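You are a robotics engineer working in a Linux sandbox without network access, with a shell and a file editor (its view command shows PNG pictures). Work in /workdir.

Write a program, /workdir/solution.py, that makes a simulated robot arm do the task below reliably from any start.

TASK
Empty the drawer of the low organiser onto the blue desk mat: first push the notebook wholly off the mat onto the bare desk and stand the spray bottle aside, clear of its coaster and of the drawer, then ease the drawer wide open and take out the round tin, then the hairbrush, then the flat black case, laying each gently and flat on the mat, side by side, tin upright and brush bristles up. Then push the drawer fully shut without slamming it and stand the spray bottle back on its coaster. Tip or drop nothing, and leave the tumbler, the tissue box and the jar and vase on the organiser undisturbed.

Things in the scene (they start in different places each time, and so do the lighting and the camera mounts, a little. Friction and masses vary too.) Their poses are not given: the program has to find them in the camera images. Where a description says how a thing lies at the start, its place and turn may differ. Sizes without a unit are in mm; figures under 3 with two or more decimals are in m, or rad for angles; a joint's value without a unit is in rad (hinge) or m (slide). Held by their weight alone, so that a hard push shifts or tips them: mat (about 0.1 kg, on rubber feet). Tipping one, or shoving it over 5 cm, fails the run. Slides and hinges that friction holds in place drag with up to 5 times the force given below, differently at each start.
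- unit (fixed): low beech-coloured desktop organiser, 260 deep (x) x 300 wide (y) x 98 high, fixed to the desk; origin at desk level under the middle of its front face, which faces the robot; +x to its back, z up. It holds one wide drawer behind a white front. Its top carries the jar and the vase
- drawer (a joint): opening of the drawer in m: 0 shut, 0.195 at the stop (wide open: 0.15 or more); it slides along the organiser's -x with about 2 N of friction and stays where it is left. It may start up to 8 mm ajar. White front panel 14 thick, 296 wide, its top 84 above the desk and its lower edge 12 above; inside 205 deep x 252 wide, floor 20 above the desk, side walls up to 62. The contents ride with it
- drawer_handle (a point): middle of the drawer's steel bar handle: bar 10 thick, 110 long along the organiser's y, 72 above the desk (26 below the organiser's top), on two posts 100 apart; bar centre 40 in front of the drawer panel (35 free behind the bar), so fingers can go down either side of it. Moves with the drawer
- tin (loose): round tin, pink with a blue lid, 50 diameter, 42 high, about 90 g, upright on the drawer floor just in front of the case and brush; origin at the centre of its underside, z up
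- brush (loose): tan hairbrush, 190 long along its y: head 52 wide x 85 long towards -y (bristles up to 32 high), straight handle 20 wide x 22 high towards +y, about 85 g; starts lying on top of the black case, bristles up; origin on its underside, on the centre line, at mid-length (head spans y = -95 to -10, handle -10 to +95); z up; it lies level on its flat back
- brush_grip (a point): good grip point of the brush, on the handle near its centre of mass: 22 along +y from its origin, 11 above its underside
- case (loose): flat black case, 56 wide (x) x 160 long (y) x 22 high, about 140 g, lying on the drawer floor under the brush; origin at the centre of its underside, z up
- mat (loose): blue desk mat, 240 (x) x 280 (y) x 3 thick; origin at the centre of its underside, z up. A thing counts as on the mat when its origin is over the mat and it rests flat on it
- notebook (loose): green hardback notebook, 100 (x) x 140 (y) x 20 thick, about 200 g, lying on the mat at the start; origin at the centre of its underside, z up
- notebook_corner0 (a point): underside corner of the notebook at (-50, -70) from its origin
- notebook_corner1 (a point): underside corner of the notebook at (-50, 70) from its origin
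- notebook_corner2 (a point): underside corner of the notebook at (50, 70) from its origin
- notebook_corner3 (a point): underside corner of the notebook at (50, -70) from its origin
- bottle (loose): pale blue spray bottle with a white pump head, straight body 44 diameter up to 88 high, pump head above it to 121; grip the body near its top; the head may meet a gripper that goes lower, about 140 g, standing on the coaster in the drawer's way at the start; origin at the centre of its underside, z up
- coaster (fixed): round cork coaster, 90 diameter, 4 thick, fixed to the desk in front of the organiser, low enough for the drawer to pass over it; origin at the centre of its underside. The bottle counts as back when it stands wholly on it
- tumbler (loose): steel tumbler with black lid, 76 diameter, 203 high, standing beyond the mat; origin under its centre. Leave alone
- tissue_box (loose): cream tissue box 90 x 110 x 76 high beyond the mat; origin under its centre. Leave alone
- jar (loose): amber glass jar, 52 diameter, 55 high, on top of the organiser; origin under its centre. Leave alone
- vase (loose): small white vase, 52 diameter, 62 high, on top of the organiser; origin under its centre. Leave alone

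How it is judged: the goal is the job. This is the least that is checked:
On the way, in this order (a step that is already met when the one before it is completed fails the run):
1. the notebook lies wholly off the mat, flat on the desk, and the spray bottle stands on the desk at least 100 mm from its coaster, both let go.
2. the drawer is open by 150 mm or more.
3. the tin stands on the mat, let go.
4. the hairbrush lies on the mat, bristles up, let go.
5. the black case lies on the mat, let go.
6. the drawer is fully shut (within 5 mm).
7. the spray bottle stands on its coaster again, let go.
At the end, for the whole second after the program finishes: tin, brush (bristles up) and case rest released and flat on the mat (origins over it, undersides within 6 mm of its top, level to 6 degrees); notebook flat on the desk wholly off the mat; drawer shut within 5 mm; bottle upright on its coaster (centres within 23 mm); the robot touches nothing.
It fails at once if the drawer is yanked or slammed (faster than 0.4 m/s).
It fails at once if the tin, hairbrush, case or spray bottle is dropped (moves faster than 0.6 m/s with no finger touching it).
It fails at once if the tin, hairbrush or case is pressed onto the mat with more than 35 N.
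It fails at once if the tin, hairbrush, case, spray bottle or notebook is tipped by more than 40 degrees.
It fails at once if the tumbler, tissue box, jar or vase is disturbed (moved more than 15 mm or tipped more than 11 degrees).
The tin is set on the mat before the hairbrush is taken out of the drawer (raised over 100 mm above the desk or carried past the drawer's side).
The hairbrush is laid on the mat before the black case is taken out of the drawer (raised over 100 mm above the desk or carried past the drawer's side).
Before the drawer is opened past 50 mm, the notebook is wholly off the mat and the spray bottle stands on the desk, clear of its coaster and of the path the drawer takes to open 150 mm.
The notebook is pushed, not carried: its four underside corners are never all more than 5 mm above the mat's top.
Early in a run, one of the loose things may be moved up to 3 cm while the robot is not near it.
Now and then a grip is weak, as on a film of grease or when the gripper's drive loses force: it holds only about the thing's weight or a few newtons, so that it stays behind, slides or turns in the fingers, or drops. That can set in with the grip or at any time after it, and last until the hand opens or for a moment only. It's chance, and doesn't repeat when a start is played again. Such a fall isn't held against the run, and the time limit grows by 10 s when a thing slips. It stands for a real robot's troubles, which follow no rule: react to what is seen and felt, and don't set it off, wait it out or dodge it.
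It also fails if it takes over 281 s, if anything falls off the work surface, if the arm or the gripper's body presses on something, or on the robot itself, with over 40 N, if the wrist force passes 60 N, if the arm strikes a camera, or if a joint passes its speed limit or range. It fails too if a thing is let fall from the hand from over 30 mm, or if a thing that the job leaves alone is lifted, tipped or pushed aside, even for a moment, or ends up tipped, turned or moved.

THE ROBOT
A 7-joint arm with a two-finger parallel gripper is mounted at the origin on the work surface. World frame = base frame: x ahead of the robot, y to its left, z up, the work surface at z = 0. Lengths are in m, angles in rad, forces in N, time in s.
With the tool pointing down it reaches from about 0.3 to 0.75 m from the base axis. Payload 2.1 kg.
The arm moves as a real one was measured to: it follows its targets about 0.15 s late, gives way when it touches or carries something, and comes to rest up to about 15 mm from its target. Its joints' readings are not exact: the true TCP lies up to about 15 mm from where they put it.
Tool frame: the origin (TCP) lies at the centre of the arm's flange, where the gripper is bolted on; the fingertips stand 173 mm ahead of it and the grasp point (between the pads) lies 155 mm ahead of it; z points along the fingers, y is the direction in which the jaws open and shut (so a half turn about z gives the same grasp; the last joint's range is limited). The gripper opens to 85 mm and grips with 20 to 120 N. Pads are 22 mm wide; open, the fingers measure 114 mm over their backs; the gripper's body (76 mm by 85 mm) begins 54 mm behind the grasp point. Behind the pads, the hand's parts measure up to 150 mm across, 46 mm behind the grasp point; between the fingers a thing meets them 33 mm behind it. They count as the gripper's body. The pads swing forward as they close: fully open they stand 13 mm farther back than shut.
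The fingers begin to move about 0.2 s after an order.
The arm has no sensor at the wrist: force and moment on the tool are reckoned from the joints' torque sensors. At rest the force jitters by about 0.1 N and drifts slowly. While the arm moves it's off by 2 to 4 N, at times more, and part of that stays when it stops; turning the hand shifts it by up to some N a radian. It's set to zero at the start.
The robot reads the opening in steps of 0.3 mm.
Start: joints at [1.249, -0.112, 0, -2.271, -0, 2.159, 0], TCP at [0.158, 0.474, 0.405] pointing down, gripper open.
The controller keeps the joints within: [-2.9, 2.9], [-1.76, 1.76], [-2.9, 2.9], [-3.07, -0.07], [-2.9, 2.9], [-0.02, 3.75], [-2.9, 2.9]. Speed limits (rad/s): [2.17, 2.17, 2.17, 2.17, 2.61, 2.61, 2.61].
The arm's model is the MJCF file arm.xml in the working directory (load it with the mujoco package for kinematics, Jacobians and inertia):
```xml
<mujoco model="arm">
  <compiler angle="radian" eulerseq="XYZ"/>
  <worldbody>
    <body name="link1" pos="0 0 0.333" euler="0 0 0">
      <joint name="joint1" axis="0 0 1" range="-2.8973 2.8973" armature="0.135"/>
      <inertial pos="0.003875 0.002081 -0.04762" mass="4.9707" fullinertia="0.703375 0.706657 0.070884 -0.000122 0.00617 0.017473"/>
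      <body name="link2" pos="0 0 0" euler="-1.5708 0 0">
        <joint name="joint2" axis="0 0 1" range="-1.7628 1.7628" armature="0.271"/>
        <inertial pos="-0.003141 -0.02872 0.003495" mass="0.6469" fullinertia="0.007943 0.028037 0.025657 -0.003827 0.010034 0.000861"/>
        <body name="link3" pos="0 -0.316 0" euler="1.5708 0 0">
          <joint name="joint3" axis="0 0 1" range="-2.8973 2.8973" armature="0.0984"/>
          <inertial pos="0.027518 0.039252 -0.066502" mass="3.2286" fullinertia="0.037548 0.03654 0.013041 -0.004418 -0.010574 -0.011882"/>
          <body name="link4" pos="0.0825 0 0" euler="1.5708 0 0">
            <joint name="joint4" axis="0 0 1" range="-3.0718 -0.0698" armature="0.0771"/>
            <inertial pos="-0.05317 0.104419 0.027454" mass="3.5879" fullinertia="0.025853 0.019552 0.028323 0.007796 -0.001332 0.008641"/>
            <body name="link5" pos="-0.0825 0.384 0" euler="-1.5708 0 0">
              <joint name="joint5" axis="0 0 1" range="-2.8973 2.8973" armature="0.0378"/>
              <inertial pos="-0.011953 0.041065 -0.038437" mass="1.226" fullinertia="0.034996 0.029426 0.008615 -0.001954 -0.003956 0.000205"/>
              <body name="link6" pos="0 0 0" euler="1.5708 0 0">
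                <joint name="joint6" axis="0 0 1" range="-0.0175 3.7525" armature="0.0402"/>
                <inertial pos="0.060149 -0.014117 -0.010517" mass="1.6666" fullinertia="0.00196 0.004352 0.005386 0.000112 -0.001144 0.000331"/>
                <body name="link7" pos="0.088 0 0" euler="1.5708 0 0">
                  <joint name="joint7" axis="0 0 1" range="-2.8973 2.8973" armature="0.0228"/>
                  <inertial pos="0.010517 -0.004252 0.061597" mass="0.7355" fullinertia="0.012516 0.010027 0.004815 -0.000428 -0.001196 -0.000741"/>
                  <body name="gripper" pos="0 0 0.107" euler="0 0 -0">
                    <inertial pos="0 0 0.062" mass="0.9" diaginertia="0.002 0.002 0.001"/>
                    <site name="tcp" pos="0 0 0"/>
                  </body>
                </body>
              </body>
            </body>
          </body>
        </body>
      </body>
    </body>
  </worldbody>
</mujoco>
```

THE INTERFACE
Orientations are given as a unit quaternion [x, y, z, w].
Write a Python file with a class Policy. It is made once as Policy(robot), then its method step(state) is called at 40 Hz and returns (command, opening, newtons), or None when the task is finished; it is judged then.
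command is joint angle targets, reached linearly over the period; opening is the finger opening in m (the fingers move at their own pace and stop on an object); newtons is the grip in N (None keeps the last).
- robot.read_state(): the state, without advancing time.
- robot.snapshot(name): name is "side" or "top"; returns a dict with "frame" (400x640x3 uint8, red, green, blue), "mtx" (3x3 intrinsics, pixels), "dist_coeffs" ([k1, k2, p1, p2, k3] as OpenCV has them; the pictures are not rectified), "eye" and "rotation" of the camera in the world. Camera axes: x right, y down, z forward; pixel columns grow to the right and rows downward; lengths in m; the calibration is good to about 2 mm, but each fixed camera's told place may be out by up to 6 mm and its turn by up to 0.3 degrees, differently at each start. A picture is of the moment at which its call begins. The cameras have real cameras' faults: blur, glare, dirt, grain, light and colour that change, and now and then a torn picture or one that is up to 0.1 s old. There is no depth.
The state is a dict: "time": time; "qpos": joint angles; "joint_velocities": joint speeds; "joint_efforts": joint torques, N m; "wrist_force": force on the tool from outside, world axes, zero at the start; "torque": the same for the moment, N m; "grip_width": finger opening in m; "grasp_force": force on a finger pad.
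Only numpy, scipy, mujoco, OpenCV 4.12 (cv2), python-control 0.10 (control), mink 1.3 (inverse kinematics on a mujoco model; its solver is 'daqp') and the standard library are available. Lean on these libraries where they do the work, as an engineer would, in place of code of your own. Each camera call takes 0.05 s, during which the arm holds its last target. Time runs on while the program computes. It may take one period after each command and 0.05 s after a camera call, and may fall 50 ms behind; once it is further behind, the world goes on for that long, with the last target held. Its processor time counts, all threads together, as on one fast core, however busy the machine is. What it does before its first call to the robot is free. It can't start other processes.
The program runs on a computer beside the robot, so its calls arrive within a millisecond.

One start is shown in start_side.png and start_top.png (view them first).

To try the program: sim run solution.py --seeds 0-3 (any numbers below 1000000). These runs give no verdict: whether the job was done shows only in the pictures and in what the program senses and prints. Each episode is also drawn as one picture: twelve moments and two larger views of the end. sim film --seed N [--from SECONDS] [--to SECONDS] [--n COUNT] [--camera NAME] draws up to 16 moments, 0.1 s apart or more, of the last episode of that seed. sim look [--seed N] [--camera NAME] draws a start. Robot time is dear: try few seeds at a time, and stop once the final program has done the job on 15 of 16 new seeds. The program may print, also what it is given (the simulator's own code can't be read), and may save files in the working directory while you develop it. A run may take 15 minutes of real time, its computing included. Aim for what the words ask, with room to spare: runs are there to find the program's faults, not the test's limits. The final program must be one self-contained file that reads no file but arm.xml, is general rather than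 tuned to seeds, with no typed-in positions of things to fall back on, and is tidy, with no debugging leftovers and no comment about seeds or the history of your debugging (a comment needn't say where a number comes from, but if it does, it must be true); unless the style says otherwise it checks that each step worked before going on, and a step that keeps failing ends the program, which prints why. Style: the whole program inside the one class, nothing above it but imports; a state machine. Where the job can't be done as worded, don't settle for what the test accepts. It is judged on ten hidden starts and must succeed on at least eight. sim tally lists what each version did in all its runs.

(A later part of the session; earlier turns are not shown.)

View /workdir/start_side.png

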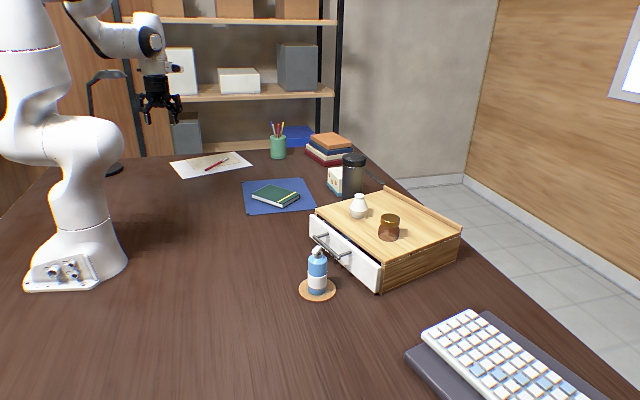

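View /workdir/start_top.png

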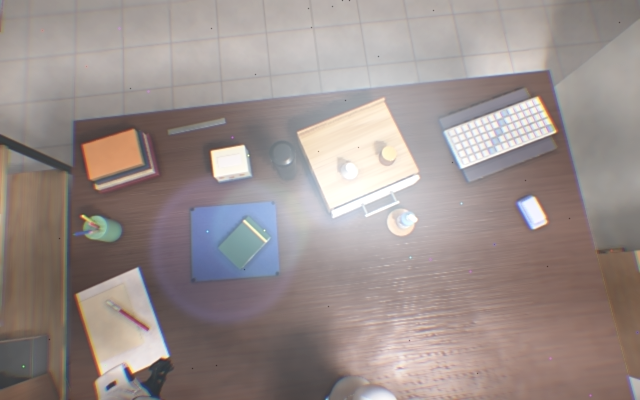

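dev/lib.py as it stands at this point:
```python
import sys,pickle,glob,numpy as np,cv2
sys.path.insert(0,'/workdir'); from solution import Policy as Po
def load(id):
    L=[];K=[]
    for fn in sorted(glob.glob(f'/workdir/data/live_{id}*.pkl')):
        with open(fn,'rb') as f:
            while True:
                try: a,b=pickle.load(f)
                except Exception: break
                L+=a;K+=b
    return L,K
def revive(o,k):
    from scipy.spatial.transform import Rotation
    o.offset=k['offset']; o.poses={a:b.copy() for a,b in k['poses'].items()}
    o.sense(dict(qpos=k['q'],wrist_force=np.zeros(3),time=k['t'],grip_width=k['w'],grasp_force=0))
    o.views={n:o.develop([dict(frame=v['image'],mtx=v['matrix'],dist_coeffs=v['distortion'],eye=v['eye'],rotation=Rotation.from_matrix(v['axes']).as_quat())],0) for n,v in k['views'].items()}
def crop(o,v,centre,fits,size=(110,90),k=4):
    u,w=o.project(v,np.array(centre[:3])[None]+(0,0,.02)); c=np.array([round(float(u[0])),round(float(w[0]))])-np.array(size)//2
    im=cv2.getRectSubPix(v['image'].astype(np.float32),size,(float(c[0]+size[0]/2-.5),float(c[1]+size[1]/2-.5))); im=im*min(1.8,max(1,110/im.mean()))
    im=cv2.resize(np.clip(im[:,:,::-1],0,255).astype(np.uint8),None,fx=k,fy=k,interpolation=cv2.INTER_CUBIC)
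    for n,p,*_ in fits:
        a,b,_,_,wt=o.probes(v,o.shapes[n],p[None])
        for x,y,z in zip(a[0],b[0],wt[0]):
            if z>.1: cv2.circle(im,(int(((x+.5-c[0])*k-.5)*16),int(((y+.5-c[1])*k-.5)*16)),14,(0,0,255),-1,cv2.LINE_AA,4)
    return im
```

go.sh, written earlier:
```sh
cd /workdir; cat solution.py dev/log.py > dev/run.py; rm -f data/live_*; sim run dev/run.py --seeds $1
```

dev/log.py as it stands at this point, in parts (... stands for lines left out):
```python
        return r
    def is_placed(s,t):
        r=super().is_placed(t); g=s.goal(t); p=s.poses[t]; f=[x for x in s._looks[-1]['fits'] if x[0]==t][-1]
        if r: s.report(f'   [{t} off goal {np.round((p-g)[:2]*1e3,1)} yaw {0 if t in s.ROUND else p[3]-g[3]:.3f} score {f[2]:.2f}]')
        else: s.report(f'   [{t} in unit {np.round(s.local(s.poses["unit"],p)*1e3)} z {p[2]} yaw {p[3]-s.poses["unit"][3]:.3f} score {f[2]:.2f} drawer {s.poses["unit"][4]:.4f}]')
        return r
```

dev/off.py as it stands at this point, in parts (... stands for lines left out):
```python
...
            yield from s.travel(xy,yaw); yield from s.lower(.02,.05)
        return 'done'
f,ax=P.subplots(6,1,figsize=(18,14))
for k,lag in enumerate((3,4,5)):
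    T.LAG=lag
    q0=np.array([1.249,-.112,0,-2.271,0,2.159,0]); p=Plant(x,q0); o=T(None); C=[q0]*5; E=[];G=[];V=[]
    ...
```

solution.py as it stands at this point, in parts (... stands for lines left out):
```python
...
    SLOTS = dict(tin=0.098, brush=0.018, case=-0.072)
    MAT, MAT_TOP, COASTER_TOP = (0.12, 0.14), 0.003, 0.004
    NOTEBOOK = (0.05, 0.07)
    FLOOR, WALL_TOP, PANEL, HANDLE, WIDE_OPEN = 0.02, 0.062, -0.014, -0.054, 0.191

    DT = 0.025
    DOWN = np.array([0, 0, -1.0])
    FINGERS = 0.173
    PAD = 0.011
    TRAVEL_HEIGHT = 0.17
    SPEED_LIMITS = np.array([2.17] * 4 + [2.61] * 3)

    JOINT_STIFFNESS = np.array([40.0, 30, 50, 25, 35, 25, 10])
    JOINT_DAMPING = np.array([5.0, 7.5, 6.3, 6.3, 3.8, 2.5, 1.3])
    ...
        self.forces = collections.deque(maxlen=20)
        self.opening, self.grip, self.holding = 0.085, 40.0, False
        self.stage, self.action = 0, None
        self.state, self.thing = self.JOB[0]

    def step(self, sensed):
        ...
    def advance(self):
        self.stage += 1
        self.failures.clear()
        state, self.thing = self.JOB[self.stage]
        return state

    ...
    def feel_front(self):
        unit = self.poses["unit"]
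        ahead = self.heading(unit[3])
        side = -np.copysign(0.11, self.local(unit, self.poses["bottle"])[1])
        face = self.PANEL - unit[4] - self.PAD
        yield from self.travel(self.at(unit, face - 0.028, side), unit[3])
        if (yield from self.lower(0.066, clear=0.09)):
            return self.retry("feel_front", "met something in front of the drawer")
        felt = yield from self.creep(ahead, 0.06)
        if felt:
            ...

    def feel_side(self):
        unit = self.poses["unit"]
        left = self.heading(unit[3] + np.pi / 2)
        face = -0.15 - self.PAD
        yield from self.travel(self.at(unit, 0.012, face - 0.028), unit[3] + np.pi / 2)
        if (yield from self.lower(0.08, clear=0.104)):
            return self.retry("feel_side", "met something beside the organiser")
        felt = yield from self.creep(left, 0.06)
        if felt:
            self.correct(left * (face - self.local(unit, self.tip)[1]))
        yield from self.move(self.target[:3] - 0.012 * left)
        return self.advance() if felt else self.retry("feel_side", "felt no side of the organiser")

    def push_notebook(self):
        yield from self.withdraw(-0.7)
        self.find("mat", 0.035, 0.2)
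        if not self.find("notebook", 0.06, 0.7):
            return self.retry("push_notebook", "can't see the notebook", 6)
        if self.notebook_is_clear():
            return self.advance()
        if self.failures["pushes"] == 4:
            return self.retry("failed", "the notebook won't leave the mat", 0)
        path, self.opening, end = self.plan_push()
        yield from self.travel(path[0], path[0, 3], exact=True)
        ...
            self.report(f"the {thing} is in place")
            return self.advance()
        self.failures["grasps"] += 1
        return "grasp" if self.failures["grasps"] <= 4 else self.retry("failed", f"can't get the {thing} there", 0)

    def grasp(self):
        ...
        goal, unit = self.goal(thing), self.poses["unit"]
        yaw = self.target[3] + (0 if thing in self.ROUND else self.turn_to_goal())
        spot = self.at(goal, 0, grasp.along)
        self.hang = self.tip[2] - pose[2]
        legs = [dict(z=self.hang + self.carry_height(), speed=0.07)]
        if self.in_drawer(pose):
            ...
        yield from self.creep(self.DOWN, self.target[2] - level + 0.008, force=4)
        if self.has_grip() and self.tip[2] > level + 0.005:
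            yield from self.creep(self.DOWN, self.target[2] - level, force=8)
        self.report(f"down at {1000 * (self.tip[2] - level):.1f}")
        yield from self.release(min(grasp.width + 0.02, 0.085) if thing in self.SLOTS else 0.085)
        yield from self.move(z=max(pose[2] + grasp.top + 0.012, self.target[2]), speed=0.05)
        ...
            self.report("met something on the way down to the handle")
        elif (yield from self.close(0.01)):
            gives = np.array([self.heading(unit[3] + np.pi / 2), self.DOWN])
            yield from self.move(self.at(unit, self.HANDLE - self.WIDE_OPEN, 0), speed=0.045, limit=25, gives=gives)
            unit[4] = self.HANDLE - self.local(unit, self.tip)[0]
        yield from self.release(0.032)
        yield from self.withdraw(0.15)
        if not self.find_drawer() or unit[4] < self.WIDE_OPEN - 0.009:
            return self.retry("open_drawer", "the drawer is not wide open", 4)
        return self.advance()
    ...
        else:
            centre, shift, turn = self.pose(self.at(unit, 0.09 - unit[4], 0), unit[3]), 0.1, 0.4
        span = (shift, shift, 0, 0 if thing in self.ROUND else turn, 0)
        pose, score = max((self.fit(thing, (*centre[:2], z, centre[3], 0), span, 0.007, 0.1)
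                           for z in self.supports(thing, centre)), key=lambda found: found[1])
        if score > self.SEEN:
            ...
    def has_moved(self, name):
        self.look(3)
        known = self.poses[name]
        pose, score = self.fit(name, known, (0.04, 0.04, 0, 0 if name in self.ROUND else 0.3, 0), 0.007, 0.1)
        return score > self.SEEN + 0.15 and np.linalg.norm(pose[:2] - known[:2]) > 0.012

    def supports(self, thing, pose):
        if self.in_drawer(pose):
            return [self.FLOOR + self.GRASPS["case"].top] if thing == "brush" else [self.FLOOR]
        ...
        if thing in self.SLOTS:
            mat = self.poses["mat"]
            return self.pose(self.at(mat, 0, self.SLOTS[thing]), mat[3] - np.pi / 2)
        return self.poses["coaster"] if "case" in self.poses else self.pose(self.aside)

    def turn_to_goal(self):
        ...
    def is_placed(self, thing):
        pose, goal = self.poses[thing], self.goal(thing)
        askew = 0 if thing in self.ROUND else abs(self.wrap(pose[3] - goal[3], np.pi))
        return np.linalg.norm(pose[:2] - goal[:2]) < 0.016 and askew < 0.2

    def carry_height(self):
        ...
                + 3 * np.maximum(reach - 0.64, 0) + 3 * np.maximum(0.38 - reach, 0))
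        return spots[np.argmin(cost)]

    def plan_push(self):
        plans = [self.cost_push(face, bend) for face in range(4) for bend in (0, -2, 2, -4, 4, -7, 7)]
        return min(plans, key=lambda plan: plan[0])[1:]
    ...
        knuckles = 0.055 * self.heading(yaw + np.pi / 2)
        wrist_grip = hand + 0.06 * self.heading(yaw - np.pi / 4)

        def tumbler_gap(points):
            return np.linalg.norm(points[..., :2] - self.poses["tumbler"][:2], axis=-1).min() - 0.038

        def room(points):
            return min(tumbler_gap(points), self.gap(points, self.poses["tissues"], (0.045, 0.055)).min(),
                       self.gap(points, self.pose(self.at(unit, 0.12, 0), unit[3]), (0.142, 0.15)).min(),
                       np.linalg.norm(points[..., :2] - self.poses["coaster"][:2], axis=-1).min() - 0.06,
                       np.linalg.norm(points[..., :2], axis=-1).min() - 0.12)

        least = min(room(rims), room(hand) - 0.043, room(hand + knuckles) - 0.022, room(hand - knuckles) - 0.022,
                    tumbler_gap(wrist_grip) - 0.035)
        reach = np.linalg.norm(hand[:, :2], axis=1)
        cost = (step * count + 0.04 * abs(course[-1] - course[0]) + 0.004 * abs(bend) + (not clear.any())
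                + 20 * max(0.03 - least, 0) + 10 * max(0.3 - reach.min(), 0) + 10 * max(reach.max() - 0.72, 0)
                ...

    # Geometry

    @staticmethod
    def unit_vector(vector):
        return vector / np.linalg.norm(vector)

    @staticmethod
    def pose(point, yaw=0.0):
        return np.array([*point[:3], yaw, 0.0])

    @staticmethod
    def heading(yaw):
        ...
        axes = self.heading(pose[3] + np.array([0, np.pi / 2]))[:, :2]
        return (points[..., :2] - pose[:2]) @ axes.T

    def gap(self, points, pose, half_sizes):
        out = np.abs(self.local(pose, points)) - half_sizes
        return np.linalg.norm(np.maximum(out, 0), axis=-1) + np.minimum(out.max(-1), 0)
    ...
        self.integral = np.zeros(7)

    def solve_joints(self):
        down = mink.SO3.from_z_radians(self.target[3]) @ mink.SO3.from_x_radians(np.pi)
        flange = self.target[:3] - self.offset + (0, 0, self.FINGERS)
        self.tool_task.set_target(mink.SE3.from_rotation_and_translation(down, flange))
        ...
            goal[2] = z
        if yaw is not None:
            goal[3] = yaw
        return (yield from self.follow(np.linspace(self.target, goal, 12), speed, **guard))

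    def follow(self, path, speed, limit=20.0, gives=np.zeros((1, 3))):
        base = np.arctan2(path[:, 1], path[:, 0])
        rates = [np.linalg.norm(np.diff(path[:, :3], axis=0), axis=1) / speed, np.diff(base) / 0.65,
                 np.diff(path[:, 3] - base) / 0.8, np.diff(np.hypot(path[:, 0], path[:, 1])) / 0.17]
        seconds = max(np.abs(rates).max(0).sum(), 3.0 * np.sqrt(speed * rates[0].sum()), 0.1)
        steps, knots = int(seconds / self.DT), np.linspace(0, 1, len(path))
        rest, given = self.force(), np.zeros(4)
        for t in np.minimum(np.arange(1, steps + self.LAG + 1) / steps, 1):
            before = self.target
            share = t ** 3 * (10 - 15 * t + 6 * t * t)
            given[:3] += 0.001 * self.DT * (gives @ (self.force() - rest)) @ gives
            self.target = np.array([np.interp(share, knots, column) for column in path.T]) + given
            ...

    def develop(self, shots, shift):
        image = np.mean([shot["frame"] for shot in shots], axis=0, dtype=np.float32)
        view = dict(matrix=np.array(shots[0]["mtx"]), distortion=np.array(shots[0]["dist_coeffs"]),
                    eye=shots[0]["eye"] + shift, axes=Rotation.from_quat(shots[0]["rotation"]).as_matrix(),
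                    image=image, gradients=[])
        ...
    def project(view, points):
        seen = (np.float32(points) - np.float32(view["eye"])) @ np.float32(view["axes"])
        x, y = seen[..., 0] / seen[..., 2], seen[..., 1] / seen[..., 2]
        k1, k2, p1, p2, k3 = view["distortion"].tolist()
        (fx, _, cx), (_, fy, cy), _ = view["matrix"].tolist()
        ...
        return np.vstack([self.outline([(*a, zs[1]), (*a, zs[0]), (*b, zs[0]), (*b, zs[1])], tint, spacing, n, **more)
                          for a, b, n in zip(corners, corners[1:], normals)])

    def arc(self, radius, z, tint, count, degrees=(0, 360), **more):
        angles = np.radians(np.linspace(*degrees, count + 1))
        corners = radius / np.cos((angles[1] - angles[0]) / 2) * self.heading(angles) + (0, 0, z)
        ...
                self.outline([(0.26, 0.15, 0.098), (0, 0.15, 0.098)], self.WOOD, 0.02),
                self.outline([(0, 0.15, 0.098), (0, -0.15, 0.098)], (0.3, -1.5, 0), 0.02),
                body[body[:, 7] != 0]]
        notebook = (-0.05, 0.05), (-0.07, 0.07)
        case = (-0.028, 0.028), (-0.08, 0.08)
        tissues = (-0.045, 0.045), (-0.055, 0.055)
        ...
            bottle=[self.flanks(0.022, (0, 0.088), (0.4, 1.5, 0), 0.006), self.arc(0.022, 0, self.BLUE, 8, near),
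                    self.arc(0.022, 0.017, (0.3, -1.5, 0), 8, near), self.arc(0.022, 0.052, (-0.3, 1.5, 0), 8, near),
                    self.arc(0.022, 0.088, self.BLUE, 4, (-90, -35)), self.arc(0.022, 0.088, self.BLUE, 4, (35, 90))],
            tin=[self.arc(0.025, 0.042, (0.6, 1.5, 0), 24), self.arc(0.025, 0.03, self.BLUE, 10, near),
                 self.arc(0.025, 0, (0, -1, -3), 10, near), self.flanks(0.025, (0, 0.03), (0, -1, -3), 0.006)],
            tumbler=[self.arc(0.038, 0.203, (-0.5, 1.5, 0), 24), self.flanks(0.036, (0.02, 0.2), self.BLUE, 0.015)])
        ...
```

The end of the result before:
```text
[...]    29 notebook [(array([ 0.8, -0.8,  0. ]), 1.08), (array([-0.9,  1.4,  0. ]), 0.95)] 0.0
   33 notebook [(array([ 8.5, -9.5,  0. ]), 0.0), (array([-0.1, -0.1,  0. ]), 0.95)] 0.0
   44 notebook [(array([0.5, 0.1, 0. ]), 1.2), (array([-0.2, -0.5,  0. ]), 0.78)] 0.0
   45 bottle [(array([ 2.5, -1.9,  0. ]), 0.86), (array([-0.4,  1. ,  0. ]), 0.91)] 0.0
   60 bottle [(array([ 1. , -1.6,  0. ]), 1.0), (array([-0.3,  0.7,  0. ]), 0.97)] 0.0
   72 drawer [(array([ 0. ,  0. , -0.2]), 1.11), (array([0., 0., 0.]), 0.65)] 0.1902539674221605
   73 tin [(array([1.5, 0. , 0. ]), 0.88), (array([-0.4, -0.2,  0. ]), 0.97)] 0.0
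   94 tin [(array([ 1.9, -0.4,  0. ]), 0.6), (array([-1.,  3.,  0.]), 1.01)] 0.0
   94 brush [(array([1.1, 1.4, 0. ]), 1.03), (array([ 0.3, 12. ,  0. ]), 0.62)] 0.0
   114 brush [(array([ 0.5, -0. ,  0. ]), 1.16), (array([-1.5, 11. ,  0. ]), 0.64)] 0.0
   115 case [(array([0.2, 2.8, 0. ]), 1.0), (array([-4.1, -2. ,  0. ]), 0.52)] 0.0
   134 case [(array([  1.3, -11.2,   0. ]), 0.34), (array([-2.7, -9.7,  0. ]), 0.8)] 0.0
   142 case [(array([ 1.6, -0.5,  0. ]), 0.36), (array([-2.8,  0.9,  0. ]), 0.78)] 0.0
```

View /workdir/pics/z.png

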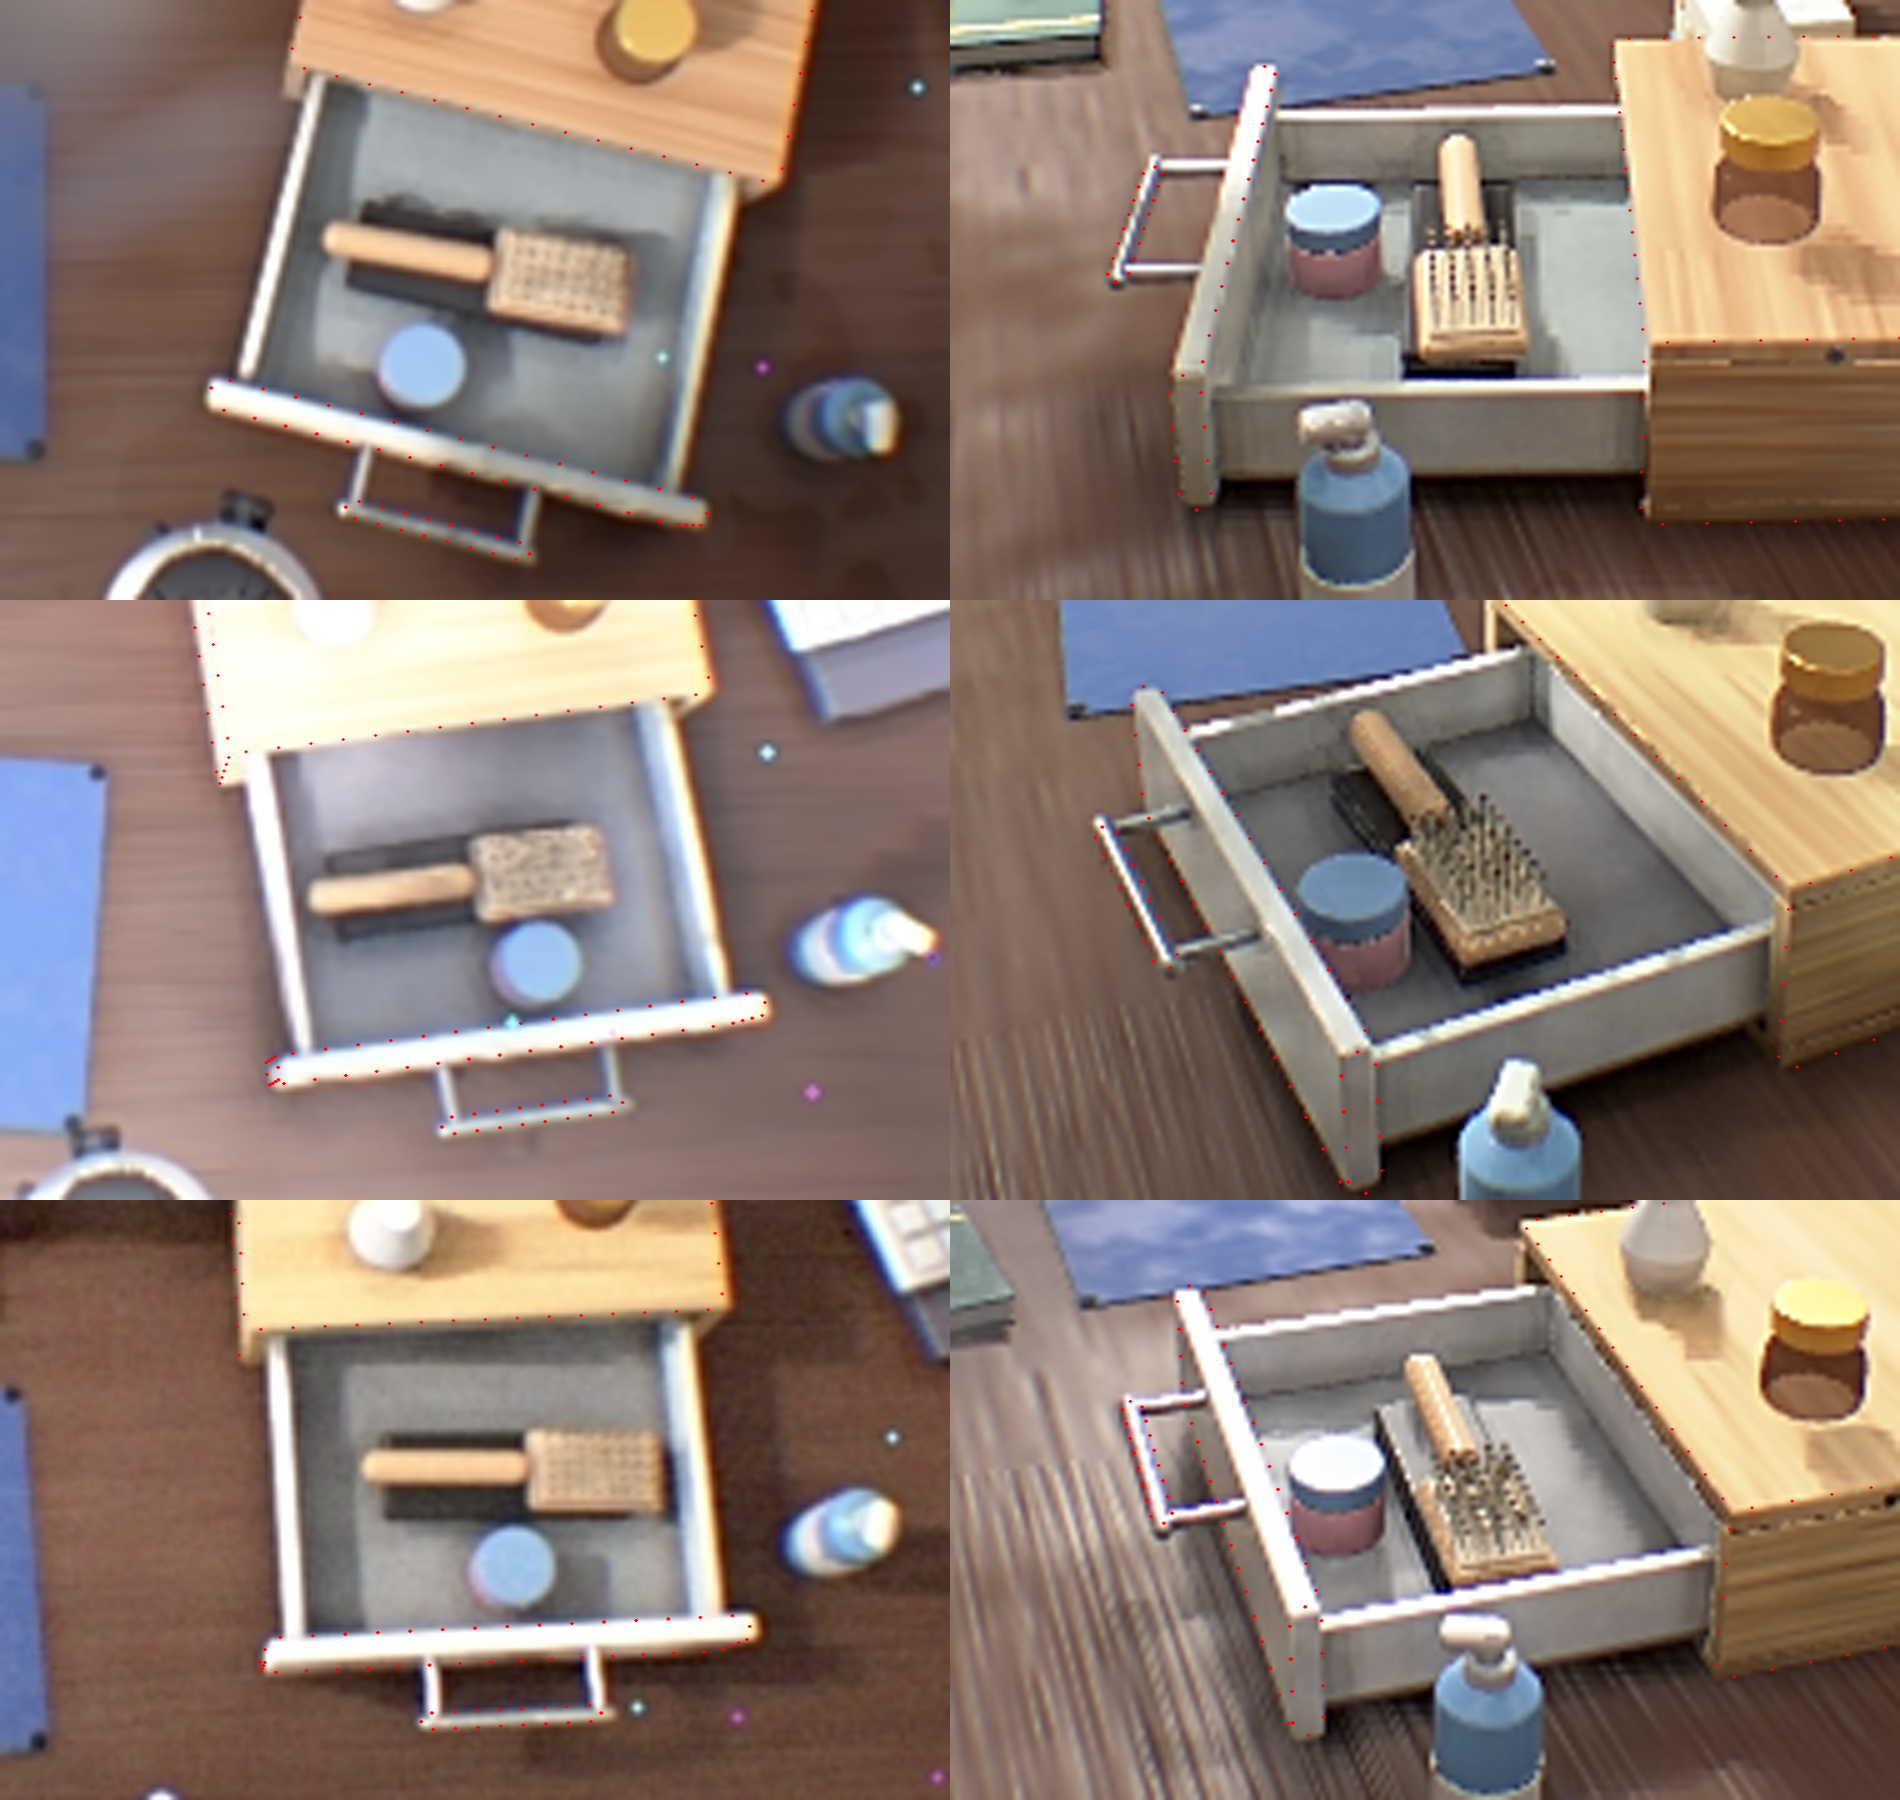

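```bash
cd /workdir; cat > dev/ed.py <<'E'
s=open('/workdir/solution.py').read()
def between(a,b,new):
    global s
    i=s.index(a); j=s.index(b,i); s=s[:i]+new+s[j:]
def rep(a,b):
    global s
    assert s.count(a)==1,(s.count(a),a)
    s=s.replace(a,b)
def save(): open('/workdir/solution.py','w').write(s)
E
cat > dev/edit2.py <<'E'
exec(open('dev/ed.py').read())
between('    JOB = (','    Grasp =','''    Stage = collections.namedtuple("Stage", "state thing place", defaults=(None, None))
    JOB = (Stage("survey"), Stage("feel_desk"), Stage("feel_front"), Stage("feel_side"),
           Stage("push_notebook"), Stage("locate", "bottle", "aside"), Stage("open_drawer"),
           Stage("locate", "tin", "mat"), Stage("locate", "brush", "mat"), Stage("locate", "case", "mat"),
           Stage("shut_drawer"), Stage("locate", "bottle", "coaster"), Stage("inspect"), Stage("done"))

''')
rep('self.state, self.thing = self.JOB[0]','self.state, self.thing = self.JOB[0].state, None\n        self.places, self.laid = {}, set()')
between('        state, self.thing = self.JOB[self.stage]','    # States','''        state, self.thing, place = self.JOB[self.stage]
        if self.thing:
            self.places[self.thing] = place
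            self.laid.discard(self.thing)
        return state

    def retry(self, state, why, tries=3):
        self.failures[self.state] += 1
        if self.failures[self.state] >= tries:
            return self.give_up(why)
        self.report(f"{why}; trying again")
        return state

    def give_up(self, why):
        self.report(f"giving up: {why}")
        return "failed"

''')
rep('self.retry("failed", "the notebook won\'t leave the mat", 0)','self.give_up("the notebook won\'t leave the mat")')
rep('self.retry("failed", f"can\'t get the {thing} there", 0)','self.give_up(f"can\'t get the {thing} to its place")')
rep('''        side = -np.copysign(0.11, self.local(unit, self.poses["bottle"])[1])
        face = self.PANEL - unit[4] - self.PAD
''','''        face = self.PANEL - unit[4] - self.PAD
        bottle_is_left = self.local(unit, self.poses["bottle"])[1] > 0
        side = -0.11 if bottle_is_left and np.linalg.norm(self.at(unit, face, -0.11)) < self.REACH - 0.02 else 0.12
''')
between('        left = self.heading(unit[3] + np.pi / 2)\n        face = -0.15','    def push_notebook','''        face = -0.15 - self.PAD
        right, left = (self.at(unit, 0.012, sign * (face - 0.028)) for sign in (1, -1))
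        use_right = min(self.REACH - np.linalg.norm(right), 0.02) > self.neighbour_gap(left) - 0.09
        start, inward = (right, 1) if use_right else (left, -1)
        across = inward * self.heading(unit[3] + np.pi / 2)
        yield from self.travel(start, unit[3] + np.pi / 2)
        if (yield from self.lower(0.08, clear=0.104)):
            return self.retry("feel_side", "met something beside the organiser")
        felt = yield from self.creep(across, 0.06)
        if felt:
            self.correct(across * (face - inward * self.local(unit, self.tip)[1]))
        yield from self.move(self.target[:3] - 0.012 * across)
        return self.advance() if felt else self.retry("feel_side", "felt no side of the organiser")

''')
rep('    TRAVEL_HEIGHT = 0.17\n','    TRAVEL_HEIGHT = 0.17\n    REACH = 0.76\n')
between('        def tumbler_gap','        reach = np.linalg.norm(hand','''        def room(points):
            return min(self.neighbour_gap(points), self.gap(points, self.pose(self.at(unit, 0.12, 0), unit[3]), (0.142, 0.15)).min(),
                       self.distance(points, self.poses["coaster"]).min() - 0.06,
                       self.distance(points, np.zeros(2)).min() - 0.12)

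        least = min(room(rims), room(hand) - 0.043, room(hand + knuckles) - 0.022, room(hand - knuckles) - 0.022,
                    self.distance(wrist_grip, self.poses["tumbler"]).min() - 0.073)
''')
rep('''    def plan_push(self):''','''    def neighbour_gap(self, points):
        return min(self.distance(points, self.poses["tumbler"]).min() - 0.038,
                   self.gap(points, self.poses["tissues"], (0.045, 0.055)).min())

    def plan_push(self):''')
rep('''    def gap(self''','''    @staticmethod
    def distance(points, pose):
        return np.linalg.norm(points[..., :2] - pose[:2], axis=-1)

    def gap(self''')
rep('''        down = mink.SO3''','''        self.target[:2] *= min(1, self.REACH / np.linalg.norm(self.target[:2]))
        down = mink.SO3''')
rep('np.linspace(self.target, goal, 12)','np.linspace(self.target, goal, 60)')
between('        base = np.arctan2(path','        rest, given','''        base = np.arctan2(path[:, 1], path[:, 0])
        shoulder_to_wrist = np.hypot(np.hypot(path[:, 0], path[:, 1]) - 0.088, path[:, 2] - 0.053)
        elbow = 2 * np.arcsin(np.minimum(shoulder_to_wrist / 0.72, 0.99))
        lengths = np.linalg.norm(np.diff(path[:, :3], axis=0), axis=1)
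        times = np.linalg.norm([lengths / speed, np.diff(base) / 0.8, np.diff(path[:, 3] - base) / 0.9,
                                np.diff(elbow) / 0.7], ord=4, axis=0) + 1e-9
        knots = np.append(0, np.cumsum(times)) / times.sum()
        steps = int(max(times.sum(), 3.0 * np.sqrt(lengths.sum()), 0.1) / self.DT)
''')
rep('''            yield from self.move(self.at(unit, self.HANDLE - self.WIDE_OPEN, 0), speed=0.045, limit=25, gives=gives)
''','''            nearly = self.at(unit, self.HANDLE - self.STOP + 0.008, 0)
            if not (yield from self.move(nearly, speed=0.045, limit=25, gives=gives)):
                yield from self.creep(-self.heading(unit[3]), 0.022, force=16, rest=self.free_force)
''')
rep('WIDE_OPEN = 0.02, 0.062, -0.014, -0.054, 0.191','STOP = 0.02, 0.062, -0.014, -0.054, 0.195')
rep('self.WIDE_OPEN - 0.009','self.STOP - 0.012')
rep('''self.poses["coaster"] if "case" in self.poses else self.pose(self.aside)''','''self.poses["coaster"] if self.places[thing] == "coaster" else self.pose(self.aside)''')
rep('return np.linalg.norm(pose[:2] - goal[:2]) < 0.016 and askew < 0.2','return thing in self.laid and self.distance(pose, goal) < (0.025 if thing in self.SLOTS else 0.013) and askew < 0.25')
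rep('''        self.report(f"down at''','''        if self.has_grip():
            self.laid.add(thing)
        self.report(f"down at''')
rep('''        self.hang = self.tip''','''        self.laid.discard(thing)
        self.hang = self.tip''')
rep('''        pose, score = max((self.fit(thing, (*centre''','''        shape = self.shape_name(thing, centre)
        pose, score = max((self.fit(shape, (*centre''')
rep('pose, score = self.fit(name, known, (0.04','pose, score = self.fit(self.shape_name(name, known), known, (0.04')
rep('''    def supports(''','''    def shape_name(self, thing, pose):
        on_mat = f"{thing} on mat"
        return on_mat if on_mat in self.shapes and self.gap(pose, self.poses["mat"], self.MAT) < 0 else thing

    def supports(''')
rep('''    def arc(self''','''    def block(self, xs, ys, zs, tint, spacing, weight=1.0):
        corners = [(xs[i], ys[j]) for i, j in ((0, 0), (1, 0), (1, 1), (0, 1), (0, 0))]
        edges = [self.sides(xs, ys, zs, tint, 1.4 * spacing, weight=weight)]
        for a, b, (x, y) in zip(corners, corners[1:], ((0, -1), (1, 0), (0, 1), (-1, 0))):
            rim = [(*a, zs[1]), (*b, zs[1])]
            edges.append(self.outline(rim, tint, spacing, (-x, -y, 0.5), weight))
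            edges.append(self.outline(rim, self.PLAIN, 2 * spacing, (x, y, -0.4), weight))
        return np.vstack(edges)

    def arc(self''')
between('        notebook = (-0.05','        round_ =','''        def case(tint):
            return [self.block((-0.028, 0.028), (-0.08, 0.08), (0, 0.022), tint, 0.008)]

        def tin(lid):
            return [self.arc(0.025, 0.042, lid, 24), self.arc(0.025, 0.03, self.BLUE, 10, near),
                    self.arc(0.025, 0, self.PINK, 10, near), self.flanks(0.025, (0, 0.03), self.PINK, 0.006)]

        handle = self.block((-0.0095, 0.0095), (-0.01, 0.093), (0.004, 0.018), self.TAN, 0.008)
        flat = dict(
            unit=unit + panel,
            drawer=panel,
            mat=[self.plate((-0.12, 0.12), (-0.14, 0.14), 0.003, self.BLUE, 0.018)],
            notebook=[self.block((-0.05, 0.05), (-0.07, 0.07), (0, 0.02), self.GREEN, 0.011)],
            brush=[handle[handle[:, 1] > -0.009],
                   self.block((-0.026, 0.026), (-0.095, -0.01), (0, 0.018), self.TAN, 0.008, weight=0.7)],
            case=case((-1.5, 0, 0)), case_on_mat=case((-0.3, -2, 0)),
            tissues=[self.block((-0.045, 0.045), (-0.055, 0.055), (0, 0.076), self.WHITE, 0.013)])
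''')
between('            tin=[self.arc','            tumbler=[','''            tin=tin((0.6, 1.5, 0)), tin_on_mat=tin((1.2, 0, 1)),
''')
rep('f"{thing} on mat"','f"{thing}_on_mat"')
rep('    BLURS =','    PINK, TAN = (0, -1, -3), (0.7, -1, 0)\n    BLURS =')
save()
E
python3 dev/edit2.py
cat > dev/log.py <<'E'

import pickle as _pk
_Base = Policy
class Policy(_Base):
    def __init__(s, robot):
        super().__init__(robot); s._log=[]; s._looks=[]; s._id=None; s._n=0; s._m=0; s._k=0
    def look(s, *a, **k):
        super().look(*a, **k)
        if s._id is None: s._id=int(s.views['top']['eye'][0]*1e6); print('LOG',s._id)
        s._looks.append(dict(t=s.sensed['time'],state=s.state,q=np.array(s.sensed['qpos']),w=s.sensed['grip_width'],tip=s.tip.copy(),yaw=s.yaw,offset=s.offset.copy(),fits=[],poses={k:v.copy() for k,v in s.poses.items()},
            views={n:dict(image=(v['image']+.5).astype(np.uint8),matrix=v['matrix'],distortion=v['distortion'],eye=v['eye'],axes=v['axes']) for n,v in s.views.items()}))
    def fit(s,name,*a,**k):
        r=super().fit(name,*a,**k); s._looks[-1]['fits'].append((name,r[0].copy(),float(r[1]))); return r
    def step(s, st):
        r=super().step(st)
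        s._log.append(dict(st,state=s.state,target=s.target.copy(),tip=s.tip.copy(),opening=s.opening,holding=s.holding,thing=s.thing))
        if s._id and (len(s._log)%10==0 or r is None):
            with open('/workdir/data/live_%d_%02d.pkl'%(s._id,s._n//12),'ab') as f:
                _pk.dump((s._log[s._m:],s._looks[s._n:]),f); s._n=len(s._looks); s._m=len(s._log)
        return r
    def find_drawer(s):
        r=super().find_drawer(); s.report(f'   [drawer {s.poses["unit"][4]:.4f} score {s._looks[-1]["fits"][-1][2]:.2f}]'); return r
    def notebook_is_clear(s):
        rim=s.notebook_rim(s.poses['notebook']); s.report(f'   [notebook gap {s.gap(rim,s.poses["mat"],s.MAT).min()*1e3:.0f} mat {s.poses["mat"][[0,1,3]].round(3)}]'); return super().notebook_is_clear()
    def is_placed(s,t):
        r=super().is_placed(t); g=s.goal(t); p=s.poses[t]; f=[x for x in s._looks[-1]['fits'] if x[0].startswith(t)][-1]
        if r:
            if s.state!='inspect': s.report(f'   [{t} off goal {np.round((p-g)[:2]*1e3,1)} yaw {0 if t in s.ROUND else p[3]-g[3]:.3f} score {f[2]:.2f}]')
        else: s.report(f'   [{t} in unit {np.round(s.local(s.poses["unit"],p)*1e3)} z {p[2]:.3f} yaw {p[3]-s.poses["unit"][3]:.3f} score {f[2]:.2f}]')
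        return r
E
sed -i 's/rm -f data\/live_\*; //' dev/go.sh
cat > dev/z.py <<'E'
import sys; sys.path.insert(0,'dev'); from lib import *
np.set_printoptions(precision=1,suppress=True,linewidth=200)
o=Po(None); rows=[]
for id in (352231,334725,346155):
    L,K=load(id); print(id)
    for k in K:
        revive(o,k)
        if k['state'] in ('grasp','survey'): continue
        for n,p,sc in k['fits']:
            if n not in('tin','brush','case','notebook'): continue
            nn=o.shape_name(n,p); t=0 if o.shapes[n][1] else 1
            j,sj=o.fit(nn,p,(.06,.06,0,.5*t,0),.007,.1)
            r=[o.fit(nn,p,(.06,.06,0,.5*t,0),.007,.1,views=[v]) for v in o.views.values()]
            print('  ',round(k['t']),nn,(j-p)[:2]*1e3,round(float(sj),2),[((q-j)[[0,1]]*1e3,round(float(s),2)) for q,s in r])
E
OMP_NUM_THREADS=1 OPENBLAS_NUM_THREADS=1 python3 dev/z.py; sed -i 's/for k,lag in enumerate((3,4,5))/for k,lag in enumerate((3,))/; s/(.63,-.38)/(.7,-.45)/' dev/off.py; python3 dev/off.py
```

View /workdir/pics/pl.png

```text
352231
   28 notebook [0.2 0.1] 1.06 [(array([-0.2,  0.1]), 1.06), (array([1.1, 6.6]), 0.96)]
   31 notebook [-0.1  0.2] 0.94 [(array([  1.3, -23.4]), 0.1), (array([0.6, 8.3]), 0.96)]
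   43 notebook [-0.3 -0. ] 1.16 [(array([0.2, 0.2]), 1.16), (array([-0.6, -0.4]), 0.9)]
   71 tin [-0.1  0. ] 1.08 [(array([0.1, 0.4]), 0.88), (array([-0.1, -0.9]), 1.09)]
   92 tin_on_mat [-0.5  1.5] 1.06 [(array([-0.2, -0.2]), 0.77), (array([1.1, 1.5]), 1.07)]
   93 brush [-0.3 -1.1] 1.03 [(array([-1.6,  0.1]), 1.07), (array([ 0.3, -5.3]), 0.95)]
   111 brush [-1.3 -0.8] 1.19 [(array([ 0.1, -0.8]), 1.2), (array([0.5, 2.3]), 0.86)]
   112 case [-0.4 -0.9] 1.04 [(array([-2.4, -5.1]), 1.1), (array([2. , 1.4]), 1.1)]
   130 case_on_mat [ 4.4 43.5] 0.93 [(array([-0.2,  1. ]), 0.94), (array([-0.2, -3.3]), 0.63)]
   137 case_on_mat [ 5.3 52.9] 0.93 [(array([-0.5,  1.1]), 0.94), (array([1.1, 4.5]), 0.64)]
334725
   29 notebook [ 0.5 -0.1] 1.14 [(array([-1.4, -1.1]), 1.15), (array([1.1, 1.3]), 0.99)]
   31 notebook [0.2 0.2] 0.98 [(array([-1.8, -0.2]), 0.32), (array([0.3, 0.2]), 0.98)]
   44 notebook [-0.3  0. ] 1.09 [(array([-0.8, -0.4]), 1.1), (array([1.7, 2.3]), 0.95)]
   73 tin [0. 0.] 0.91 [(array([-0.8, -0.6]), 0.86), (array([0.5, 0.4]), 0.91)]
   94 tin_on_mat [-0.4  0.5] 1.08 [(array([-1.8,  0.2]), 0.78), (array([ 1.2, -1.3]), 1.11)]
   94 brush [ 0.2 -1.2] 0.96 [(array([-1. , -1.2]), 0.99), (array([0.7, 2.9]), 0.75)]
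   113 brush [ 0.6 -1.8] 1.22 [(array([-2.3,  0.5]), 1.24), (array([0.9, 0.7]), 0.85)]
   113 case [ 0.3 -0.2] 0.88 [(array([-2.3, 22.1]), 0.76), (array([1.3, 1. ]), 0.9)]
   133 case_on_mat [-0.8  2.6] 1.08 [(array([-2.4,  0.4]), 1.09), (array([ 0.2, -0.3]), 0.79)]
346155
   29 notebook [1.1 0. ] 1.16 [(array([ 0. , -1.7]), 1.18), (array([0.8, 3.8]), 0.9)]
   33 notebook [3.2 2.3] 0.9 [(array([ 56.8, -21.5]), 0.16), (array([-0.,  0.]), 0.9)]
   44 notebook [0.2 0.4] 1.22 [(array([ 0.3, -0.6]), 1.22), (array([-0.1,  2.7]), 0.75)]
   73 tin [0.1 0. ] 0.96 [(array([ 1.4, -0.3]), 0.88), (array([-0.5, -0.2]), 0.97)]
   94 tin_on_mat [-0.4  2.3] 1.07 [(array([ 1.6, -1.1]), 0.88), (array([-0.4,  2.2]), 1.09)]
   94 brush [-0.8 -0.2] 1.02 [(array([1.3, 1.6]), 1.05), (array([ 1. , 12.8]), 0.7)]
   114 brush [-2.   1.1] 1.2 [(array([ 1. , -1.1]), 1.22), (array([-1.1,  3.2]), 0.76)]
   115 case [0.4 2.9] 1.08 [(array([-0.5,  0.1]), 1.09), (array([-54.7,  43.1]), 0.41)]
   134 case_on_mat [ 7.3 42.2] 1.04 [(array([0.8, 0.1]), 1.04), (array([-0.1, -0.6]), 0.67)]
   142 case_on_mat [ 6.8 52.1] 1.03 [(array([1.3, 0.1]), 1.03), (array([-0.7, -1. ]), 0.66)]
```

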